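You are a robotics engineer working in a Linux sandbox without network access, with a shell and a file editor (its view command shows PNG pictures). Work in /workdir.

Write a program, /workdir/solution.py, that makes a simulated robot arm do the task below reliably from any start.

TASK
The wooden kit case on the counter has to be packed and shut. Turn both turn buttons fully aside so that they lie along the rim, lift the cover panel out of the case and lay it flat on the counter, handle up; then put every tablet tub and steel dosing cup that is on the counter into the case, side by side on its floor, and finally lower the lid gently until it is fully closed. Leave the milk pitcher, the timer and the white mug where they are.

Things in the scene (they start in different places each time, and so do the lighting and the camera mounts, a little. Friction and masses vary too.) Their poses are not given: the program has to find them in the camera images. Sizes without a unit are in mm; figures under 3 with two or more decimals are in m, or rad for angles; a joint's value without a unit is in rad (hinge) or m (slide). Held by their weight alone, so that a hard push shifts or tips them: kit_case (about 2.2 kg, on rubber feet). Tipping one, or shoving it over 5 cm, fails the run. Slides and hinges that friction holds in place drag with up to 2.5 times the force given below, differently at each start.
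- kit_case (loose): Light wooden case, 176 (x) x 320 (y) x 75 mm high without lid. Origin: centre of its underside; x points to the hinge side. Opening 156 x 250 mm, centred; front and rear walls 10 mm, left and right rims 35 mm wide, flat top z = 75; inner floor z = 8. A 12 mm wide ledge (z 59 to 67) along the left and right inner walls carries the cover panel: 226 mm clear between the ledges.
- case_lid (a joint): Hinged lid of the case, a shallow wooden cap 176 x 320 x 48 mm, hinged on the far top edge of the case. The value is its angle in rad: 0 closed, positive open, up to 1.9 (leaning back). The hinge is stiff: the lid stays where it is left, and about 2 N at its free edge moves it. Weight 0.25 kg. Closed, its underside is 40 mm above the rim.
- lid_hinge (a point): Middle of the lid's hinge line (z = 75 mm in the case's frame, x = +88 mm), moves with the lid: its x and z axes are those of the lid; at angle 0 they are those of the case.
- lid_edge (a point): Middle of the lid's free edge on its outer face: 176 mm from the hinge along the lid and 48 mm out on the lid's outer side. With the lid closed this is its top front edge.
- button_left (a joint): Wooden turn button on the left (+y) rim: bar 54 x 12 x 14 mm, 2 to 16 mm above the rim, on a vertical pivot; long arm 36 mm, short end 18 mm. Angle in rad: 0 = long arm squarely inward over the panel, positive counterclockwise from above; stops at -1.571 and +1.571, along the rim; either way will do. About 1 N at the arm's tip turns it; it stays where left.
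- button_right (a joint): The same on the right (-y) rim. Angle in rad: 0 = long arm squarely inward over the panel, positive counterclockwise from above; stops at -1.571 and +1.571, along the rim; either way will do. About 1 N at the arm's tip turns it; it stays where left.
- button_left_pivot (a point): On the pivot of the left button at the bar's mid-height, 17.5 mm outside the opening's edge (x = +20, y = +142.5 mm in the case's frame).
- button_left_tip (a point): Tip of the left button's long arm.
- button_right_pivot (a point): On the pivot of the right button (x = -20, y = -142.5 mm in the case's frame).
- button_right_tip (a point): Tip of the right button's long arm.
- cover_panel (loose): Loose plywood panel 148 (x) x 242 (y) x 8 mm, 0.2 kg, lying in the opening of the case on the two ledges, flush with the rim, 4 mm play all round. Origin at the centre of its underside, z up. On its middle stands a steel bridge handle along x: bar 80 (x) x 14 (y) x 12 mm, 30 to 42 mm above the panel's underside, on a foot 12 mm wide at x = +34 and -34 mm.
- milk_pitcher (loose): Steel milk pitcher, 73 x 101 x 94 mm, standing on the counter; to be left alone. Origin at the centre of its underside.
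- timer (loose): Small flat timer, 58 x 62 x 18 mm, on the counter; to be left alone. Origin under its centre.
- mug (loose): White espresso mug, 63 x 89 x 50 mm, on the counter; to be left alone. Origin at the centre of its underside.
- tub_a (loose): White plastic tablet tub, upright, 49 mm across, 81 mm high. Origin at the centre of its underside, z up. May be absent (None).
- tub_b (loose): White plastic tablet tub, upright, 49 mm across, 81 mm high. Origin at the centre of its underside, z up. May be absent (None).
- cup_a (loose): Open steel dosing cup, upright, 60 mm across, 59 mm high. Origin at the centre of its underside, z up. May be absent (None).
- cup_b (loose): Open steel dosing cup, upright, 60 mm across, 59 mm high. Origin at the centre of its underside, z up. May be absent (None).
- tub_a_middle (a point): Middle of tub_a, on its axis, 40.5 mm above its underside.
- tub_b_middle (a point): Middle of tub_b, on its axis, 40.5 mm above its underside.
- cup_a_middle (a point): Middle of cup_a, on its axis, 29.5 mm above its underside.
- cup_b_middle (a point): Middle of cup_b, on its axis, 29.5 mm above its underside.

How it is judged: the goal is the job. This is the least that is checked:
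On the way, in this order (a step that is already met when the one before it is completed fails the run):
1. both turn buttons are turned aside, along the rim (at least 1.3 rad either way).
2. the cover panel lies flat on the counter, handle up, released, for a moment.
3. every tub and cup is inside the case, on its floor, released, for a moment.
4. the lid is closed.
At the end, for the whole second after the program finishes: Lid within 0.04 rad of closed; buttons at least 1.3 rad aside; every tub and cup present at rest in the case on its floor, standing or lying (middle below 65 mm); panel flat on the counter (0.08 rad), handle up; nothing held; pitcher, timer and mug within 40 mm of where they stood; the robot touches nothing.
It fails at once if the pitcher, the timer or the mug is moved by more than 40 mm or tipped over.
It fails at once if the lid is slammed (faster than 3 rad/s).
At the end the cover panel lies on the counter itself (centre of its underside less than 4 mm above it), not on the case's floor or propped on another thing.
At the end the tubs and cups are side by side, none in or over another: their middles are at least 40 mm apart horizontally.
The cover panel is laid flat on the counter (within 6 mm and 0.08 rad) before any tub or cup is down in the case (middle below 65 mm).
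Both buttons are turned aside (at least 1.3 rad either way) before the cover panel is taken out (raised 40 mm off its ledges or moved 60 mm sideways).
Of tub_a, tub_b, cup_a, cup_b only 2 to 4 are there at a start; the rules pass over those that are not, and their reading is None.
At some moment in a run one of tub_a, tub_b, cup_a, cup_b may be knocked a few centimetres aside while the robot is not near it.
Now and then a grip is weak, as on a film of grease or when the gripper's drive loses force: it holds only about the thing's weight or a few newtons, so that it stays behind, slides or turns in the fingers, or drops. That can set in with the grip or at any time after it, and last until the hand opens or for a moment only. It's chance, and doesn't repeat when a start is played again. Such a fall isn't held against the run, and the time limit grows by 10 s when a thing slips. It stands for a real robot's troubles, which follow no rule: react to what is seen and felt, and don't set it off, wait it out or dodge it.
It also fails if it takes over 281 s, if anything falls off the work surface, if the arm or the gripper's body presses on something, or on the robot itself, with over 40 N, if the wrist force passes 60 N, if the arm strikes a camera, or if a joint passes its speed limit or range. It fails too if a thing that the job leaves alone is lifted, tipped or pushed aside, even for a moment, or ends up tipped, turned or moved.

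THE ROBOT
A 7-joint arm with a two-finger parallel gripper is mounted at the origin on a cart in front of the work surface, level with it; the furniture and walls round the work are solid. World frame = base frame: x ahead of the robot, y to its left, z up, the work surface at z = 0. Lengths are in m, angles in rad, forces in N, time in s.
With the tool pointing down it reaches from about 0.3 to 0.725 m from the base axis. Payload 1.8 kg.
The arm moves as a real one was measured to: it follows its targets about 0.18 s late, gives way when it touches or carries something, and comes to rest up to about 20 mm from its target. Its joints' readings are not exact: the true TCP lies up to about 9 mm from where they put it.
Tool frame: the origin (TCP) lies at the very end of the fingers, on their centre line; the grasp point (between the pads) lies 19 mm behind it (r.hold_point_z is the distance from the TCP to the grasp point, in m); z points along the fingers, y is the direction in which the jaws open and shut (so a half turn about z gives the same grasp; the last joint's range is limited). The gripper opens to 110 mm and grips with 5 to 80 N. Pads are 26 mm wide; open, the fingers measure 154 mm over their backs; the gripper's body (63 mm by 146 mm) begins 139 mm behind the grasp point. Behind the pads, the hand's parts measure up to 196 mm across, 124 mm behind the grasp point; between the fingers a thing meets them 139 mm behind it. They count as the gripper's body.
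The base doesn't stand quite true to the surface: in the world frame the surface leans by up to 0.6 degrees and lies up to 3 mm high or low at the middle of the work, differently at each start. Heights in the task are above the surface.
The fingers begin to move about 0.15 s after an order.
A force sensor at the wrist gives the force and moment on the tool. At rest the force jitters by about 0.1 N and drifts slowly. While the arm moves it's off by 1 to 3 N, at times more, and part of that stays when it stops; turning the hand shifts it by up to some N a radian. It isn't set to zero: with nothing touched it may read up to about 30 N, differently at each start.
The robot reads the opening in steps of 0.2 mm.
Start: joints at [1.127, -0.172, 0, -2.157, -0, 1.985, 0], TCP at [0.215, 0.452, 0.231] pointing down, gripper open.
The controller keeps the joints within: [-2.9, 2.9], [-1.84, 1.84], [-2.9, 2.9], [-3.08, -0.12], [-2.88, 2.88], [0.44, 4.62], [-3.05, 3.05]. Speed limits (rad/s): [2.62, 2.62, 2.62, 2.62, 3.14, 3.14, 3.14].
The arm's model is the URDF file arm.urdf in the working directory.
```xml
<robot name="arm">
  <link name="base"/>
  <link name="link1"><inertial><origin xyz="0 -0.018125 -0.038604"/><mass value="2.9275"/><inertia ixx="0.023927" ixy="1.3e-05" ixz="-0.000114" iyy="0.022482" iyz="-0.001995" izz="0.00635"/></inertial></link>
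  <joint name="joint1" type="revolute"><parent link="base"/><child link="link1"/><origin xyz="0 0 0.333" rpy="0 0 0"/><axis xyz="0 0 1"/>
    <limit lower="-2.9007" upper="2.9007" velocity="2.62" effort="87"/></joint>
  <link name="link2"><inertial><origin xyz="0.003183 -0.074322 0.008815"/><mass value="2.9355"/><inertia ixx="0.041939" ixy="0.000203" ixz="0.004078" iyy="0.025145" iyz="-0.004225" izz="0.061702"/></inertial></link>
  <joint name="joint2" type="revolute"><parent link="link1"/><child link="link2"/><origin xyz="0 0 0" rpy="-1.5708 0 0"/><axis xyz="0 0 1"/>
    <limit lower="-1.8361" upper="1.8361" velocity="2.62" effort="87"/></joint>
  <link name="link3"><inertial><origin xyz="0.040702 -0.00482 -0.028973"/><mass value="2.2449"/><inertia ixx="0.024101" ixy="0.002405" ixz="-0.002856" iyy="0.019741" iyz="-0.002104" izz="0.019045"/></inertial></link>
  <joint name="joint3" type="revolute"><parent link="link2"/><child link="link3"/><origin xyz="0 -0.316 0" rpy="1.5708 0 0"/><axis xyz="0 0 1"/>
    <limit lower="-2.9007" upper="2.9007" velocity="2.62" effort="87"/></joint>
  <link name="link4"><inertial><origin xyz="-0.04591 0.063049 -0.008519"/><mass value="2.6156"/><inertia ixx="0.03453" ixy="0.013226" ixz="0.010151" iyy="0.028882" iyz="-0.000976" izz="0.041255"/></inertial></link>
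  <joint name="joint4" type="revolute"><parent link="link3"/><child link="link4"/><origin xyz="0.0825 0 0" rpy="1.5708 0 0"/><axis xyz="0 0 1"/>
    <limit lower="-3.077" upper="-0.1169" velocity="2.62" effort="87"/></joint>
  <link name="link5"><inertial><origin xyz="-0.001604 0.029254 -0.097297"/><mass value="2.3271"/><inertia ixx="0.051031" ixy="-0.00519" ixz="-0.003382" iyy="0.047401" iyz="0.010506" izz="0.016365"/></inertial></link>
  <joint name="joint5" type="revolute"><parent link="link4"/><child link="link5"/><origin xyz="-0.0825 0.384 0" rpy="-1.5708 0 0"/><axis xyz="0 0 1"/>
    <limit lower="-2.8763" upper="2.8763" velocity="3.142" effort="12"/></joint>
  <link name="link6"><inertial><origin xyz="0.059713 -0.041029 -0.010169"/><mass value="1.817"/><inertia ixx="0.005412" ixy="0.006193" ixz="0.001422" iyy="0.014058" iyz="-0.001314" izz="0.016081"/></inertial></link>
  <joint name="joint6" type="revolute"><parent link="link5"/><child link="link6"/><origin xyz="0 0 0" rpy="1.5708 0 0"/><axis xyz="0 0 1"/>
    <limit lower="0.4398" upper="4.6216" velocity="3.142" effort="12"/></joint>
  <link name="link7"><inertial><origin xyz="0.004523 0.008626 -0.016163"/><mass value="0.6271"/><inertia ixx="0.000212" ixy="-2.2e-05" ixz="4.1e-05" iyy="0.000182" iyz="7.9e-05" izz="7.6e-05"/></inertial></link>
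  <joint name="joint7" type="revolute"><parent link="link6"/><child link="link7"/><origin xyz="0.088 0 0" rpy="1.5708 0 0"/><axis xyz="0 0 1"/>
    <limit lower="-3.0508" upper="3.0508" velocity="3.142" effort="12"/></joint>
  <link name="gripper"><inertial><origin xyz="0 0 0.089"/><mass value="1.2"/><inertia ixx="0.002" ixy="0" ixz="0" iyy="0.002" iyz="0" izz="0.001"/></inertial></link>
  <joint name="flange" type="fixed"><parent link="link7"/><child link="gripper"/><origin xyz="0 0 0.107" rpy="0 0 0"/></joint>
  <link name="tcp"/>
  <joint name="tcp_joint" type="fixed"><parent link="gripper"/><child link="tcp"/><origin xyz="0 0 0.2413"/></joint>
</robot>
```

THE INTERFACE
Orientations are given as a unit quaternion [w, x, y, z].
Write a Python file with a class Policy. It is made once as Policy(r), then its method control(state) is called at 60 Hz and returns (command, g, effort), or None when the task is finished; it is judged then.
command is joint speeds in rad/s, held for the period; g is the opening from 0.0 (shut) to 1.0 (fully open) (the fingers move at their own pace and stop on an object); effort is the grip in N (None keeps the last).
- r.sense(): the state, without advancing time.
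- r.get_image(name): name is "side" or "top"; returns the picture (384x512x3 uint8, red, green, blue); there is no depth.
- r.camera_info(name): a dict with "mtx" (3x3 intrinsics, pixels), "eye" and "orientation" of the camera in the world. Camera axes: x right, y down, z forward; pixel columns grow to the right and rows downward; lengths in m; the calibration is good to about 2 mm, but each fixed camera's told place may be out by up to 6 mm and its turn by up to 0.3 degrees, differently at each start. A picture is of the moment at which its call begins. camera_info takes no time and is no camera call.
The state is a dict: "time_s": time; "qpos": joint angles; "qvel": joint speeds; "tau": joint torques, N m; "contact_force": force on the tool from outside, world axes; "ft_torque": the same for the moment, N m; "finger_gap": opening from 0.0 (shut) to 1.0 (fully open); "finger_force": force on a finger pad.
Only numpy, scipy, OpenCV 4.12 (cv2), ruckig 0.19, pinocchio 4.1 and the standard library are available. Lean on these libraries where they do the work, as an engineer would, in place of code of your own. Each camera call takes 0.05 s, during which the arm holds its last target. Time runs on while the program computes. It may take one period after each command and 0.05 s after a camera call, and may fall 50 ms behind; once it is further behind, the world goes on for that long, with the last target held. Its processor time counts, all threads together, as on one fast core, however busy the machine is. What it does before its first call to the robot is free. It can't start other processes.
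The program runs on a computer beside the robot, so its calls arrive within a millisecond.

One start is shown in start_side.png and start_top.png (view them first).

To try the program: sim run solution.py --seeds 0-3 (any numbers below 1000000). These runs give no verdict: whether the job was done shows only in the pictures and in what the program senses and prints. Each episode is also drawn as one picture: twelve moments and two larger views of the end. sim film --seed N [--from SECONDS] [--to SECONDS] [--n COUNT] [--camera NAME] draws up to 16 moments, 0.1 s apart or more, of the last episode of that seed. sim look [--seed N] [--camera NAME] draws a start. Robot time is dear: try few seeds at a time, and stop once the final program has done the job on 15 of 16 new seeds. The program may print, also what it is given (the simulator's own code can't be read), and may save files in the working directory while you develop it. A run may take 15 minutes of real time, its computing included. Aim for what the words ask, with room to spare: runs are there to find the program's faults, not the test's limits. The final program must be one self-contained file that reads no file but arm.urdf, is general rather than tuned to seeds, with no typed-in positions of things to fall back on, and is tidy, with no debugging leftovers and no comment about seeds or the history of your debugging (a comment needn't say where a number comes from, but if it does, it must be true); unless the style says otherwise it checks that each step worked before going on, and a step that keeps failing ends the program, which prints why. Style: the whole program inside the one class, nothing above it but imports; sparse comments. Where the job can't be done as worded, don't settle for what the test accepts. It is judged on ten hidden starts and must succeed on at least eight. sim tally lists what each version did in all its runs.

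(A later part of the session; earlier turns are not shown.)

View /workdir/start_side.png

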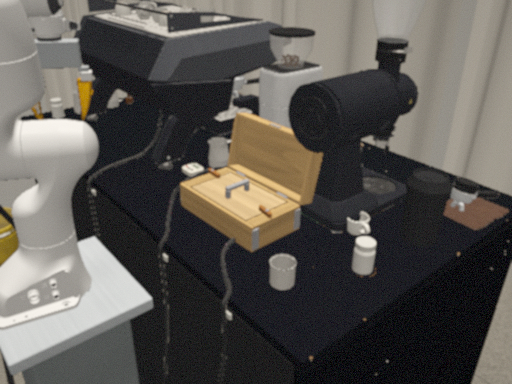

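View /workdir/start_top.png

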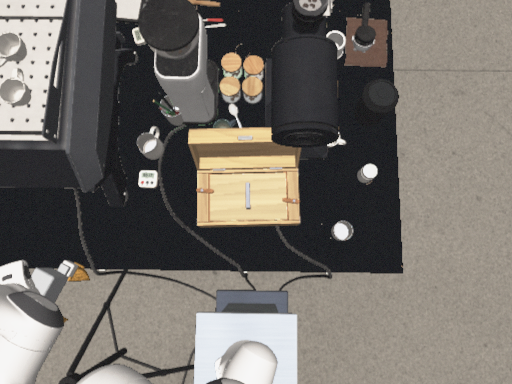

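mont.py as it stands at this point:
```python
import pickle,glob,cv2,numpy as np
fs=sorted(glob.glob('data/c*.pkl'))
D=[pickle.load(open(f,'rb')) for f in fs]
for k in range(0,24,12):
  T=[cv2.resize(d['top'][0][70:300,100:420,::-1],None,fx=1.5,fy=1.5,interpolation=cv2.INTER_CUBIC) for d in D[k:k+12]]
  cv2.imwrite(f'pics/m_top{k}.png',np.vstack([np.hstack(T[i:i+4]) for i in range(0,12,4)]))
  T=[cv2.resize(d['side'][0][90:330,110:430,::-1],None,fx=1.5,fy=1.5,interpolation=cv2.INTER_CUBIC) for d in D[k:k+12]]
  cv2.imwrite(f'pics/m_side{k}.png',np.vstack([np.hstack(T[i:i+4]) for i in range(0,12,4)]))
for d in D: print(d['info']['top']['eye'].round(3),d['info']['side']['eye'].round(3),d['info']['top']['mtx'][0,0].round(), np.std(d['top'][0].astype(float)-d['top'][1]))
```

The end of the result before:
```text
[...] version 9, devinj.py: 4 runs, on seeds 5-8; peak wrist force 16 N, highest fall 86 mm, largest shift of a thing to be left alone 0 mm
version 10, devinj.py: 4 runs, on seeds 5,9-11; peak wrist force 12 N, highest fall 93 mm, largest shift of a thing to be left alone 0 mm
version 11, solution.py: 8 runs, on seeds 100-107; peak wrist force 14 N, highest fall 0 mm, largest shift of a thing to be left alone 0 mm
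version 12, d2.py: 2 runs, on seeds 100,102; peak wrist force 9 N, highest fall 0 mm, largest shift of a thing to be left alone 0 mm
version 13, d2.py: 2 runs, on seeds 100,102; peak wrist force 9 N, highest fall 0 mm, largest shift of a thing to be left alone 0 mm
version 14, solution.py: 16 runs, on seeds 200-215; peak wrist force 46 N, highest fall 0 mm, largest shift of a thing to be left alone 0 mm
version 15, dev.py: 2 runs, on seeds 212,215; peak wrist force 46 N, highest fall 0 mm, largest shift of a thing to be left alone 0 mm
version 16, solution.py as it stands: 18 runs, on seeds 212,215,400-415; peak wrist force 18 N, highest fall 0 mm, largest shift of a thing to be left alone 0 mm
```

```bash
cd /workdir && cat > mont.py <<'E'
import cv2,glob,numpy as np
for k,ss in enumerate((range(400,404),range(404,408),range(408,412),range(412,416))):
    rows=[]
    for s in ss:
        im=cv2.imread(glob.glob(f'pics/film_1[12]9_{s}.png')[0])
        f=lambda i:cv2.resize(im[225*(i//4)+70:225*(i//4)+210,300*(i%4)+50:300*(i%4)+230],(360,280),interpolation=cv2.INTER_CUBIC)
        top=im[675+130:675+410,80:480]; side=im[675+110:675+390,700:1100]
        r=np.hstack([f(0),f(10),top,side]).copy()
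        cv2.putText(r,str(s),(5,25),0,0.8,(0,255,255),2); rows.append(r)
    cv2.imwrite(f'pics/end{k}.png',np.vstack(rows))
E
python3 mont.py
```

View /workdir/pics/end0.png

View /workdir/pics/end1.png

View /workdir/pics/end2.png

View /workdir/pics/end3.png

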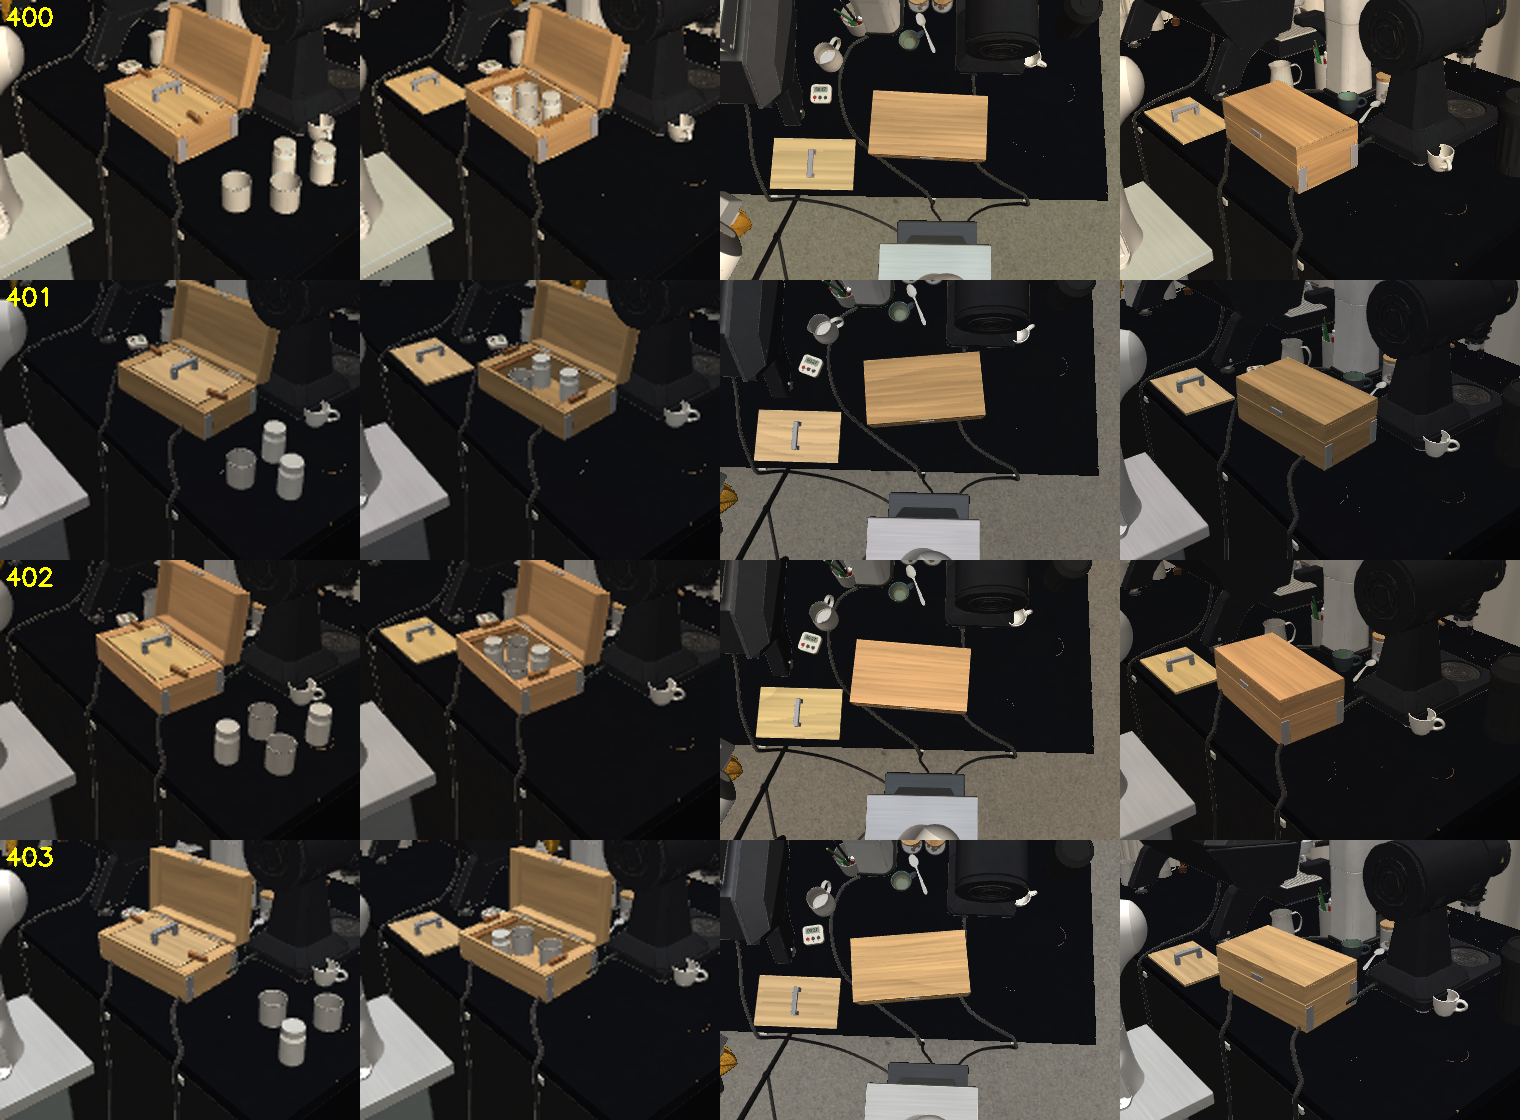

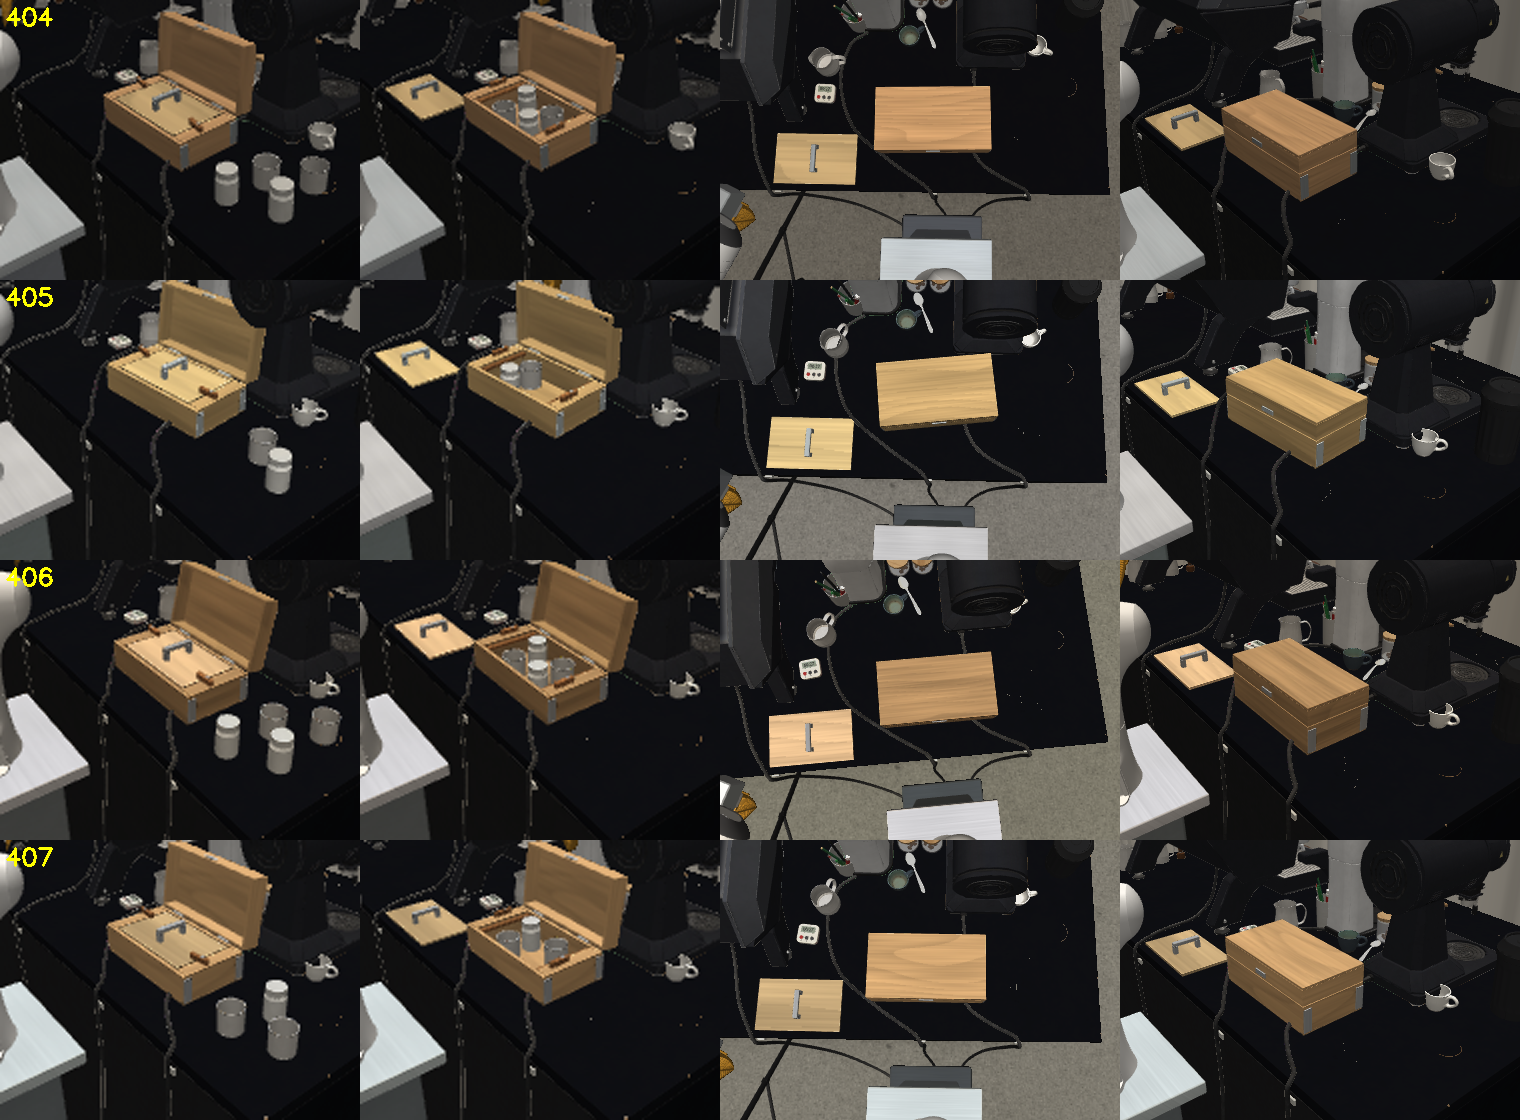

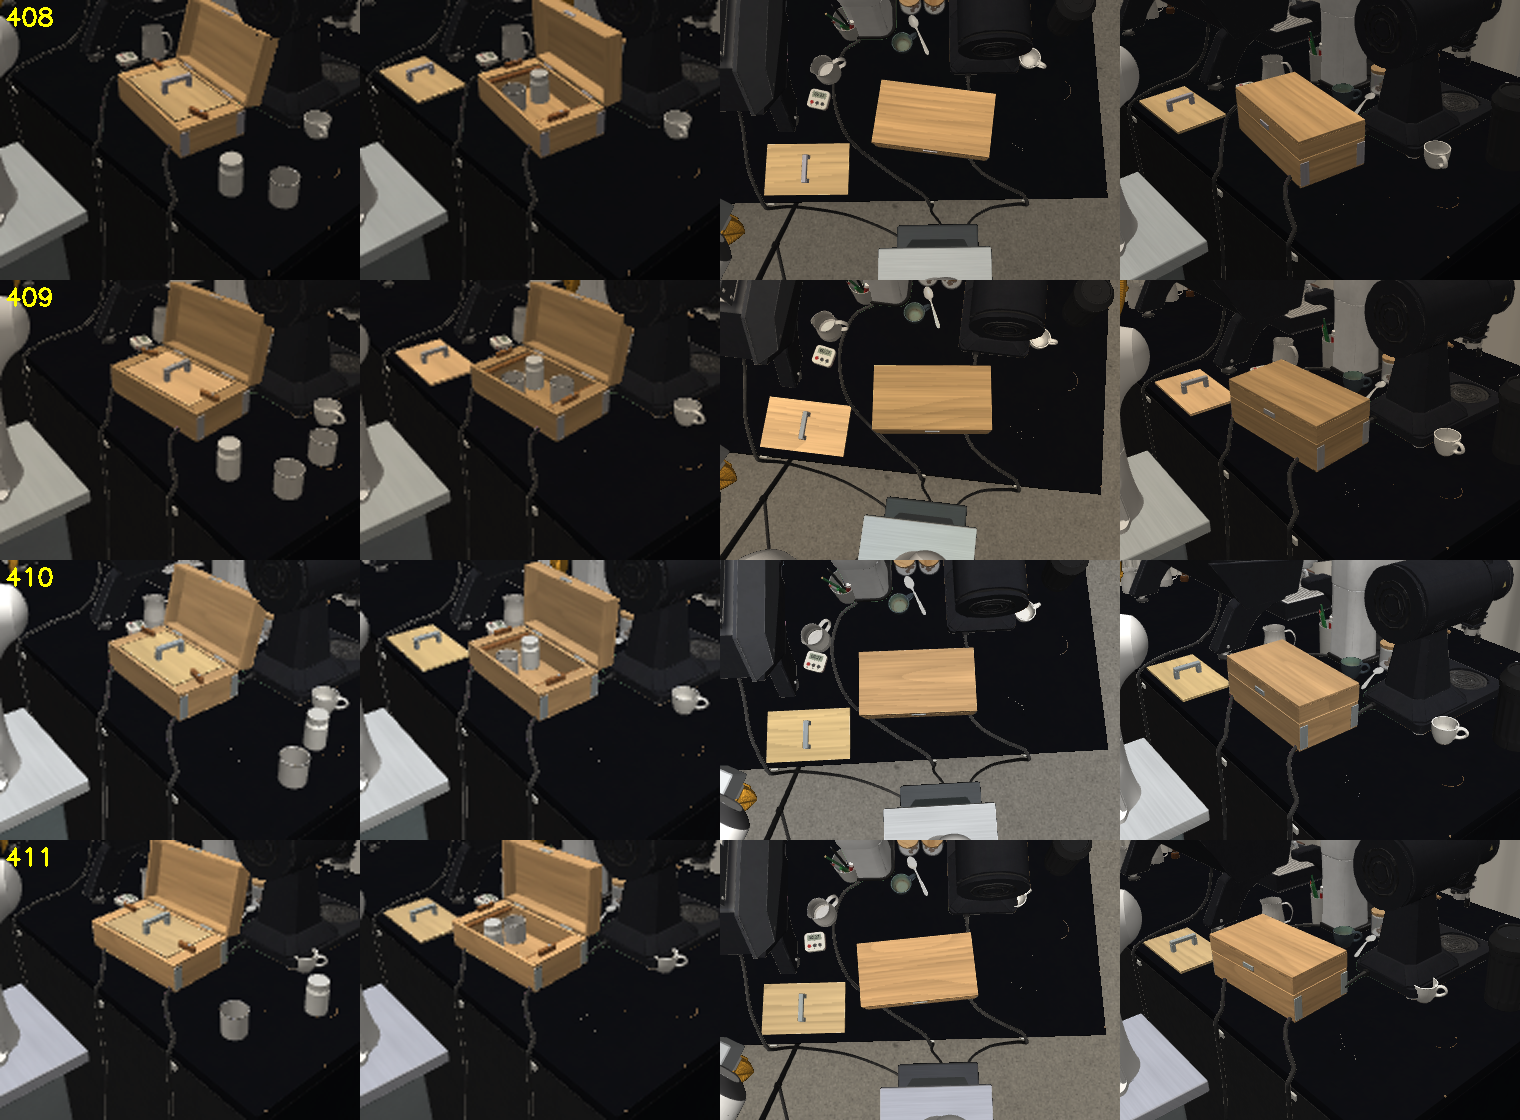

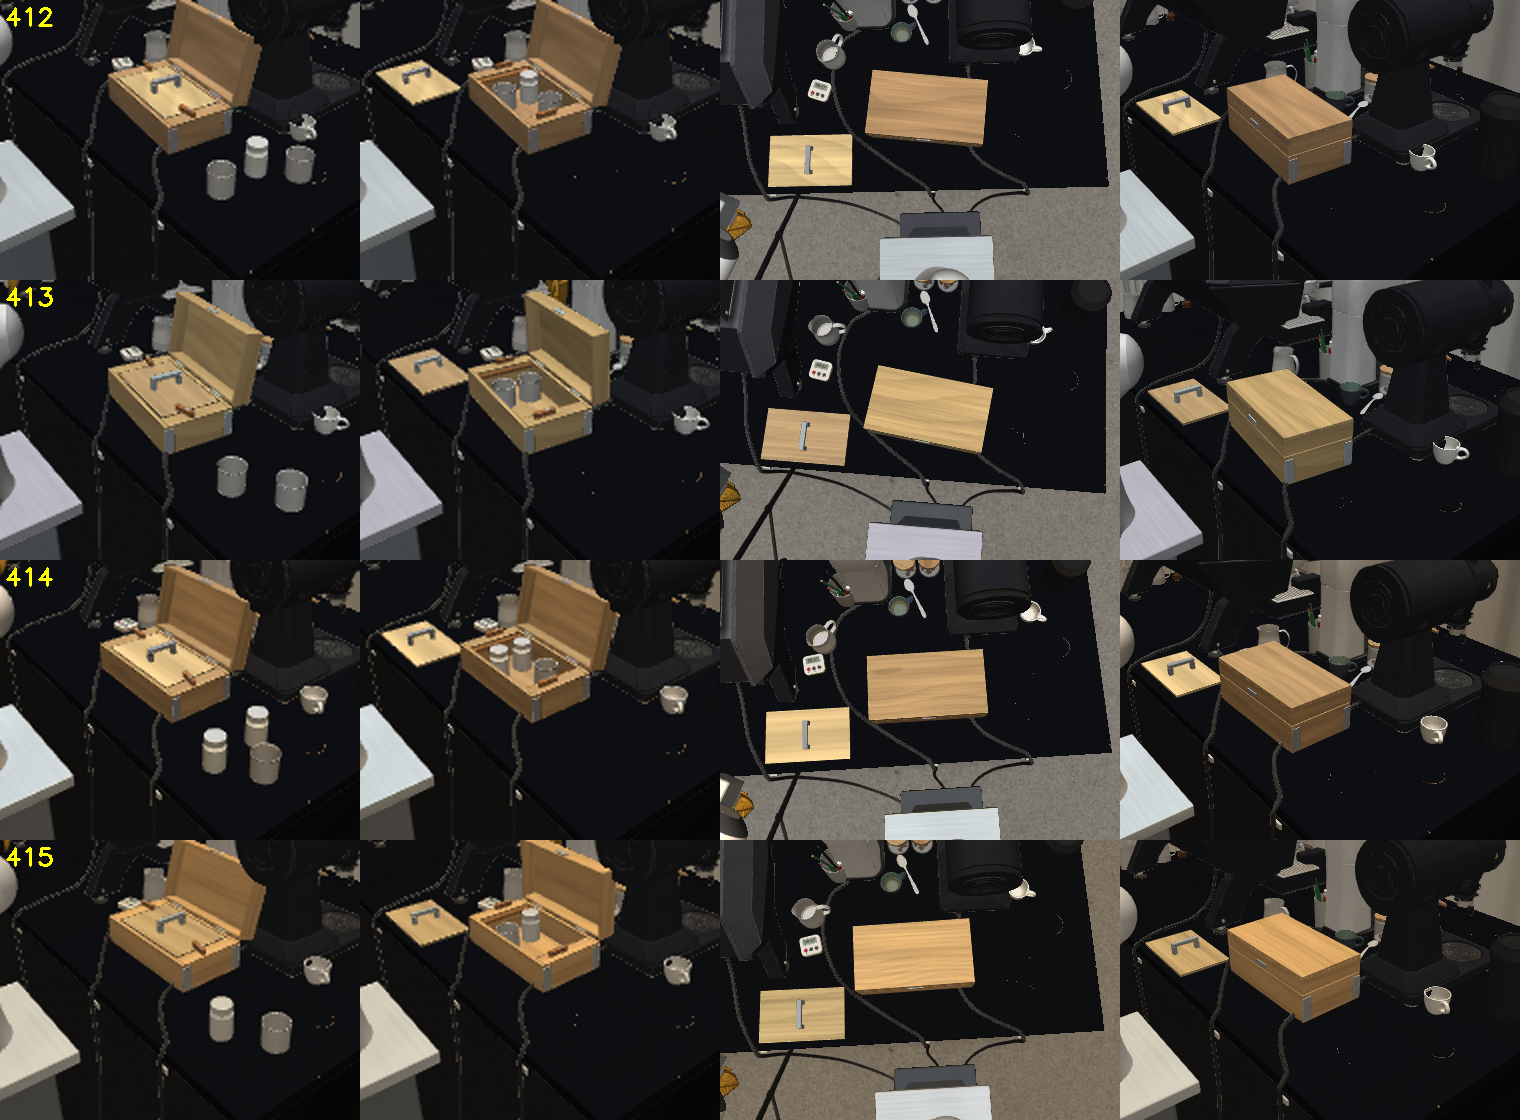

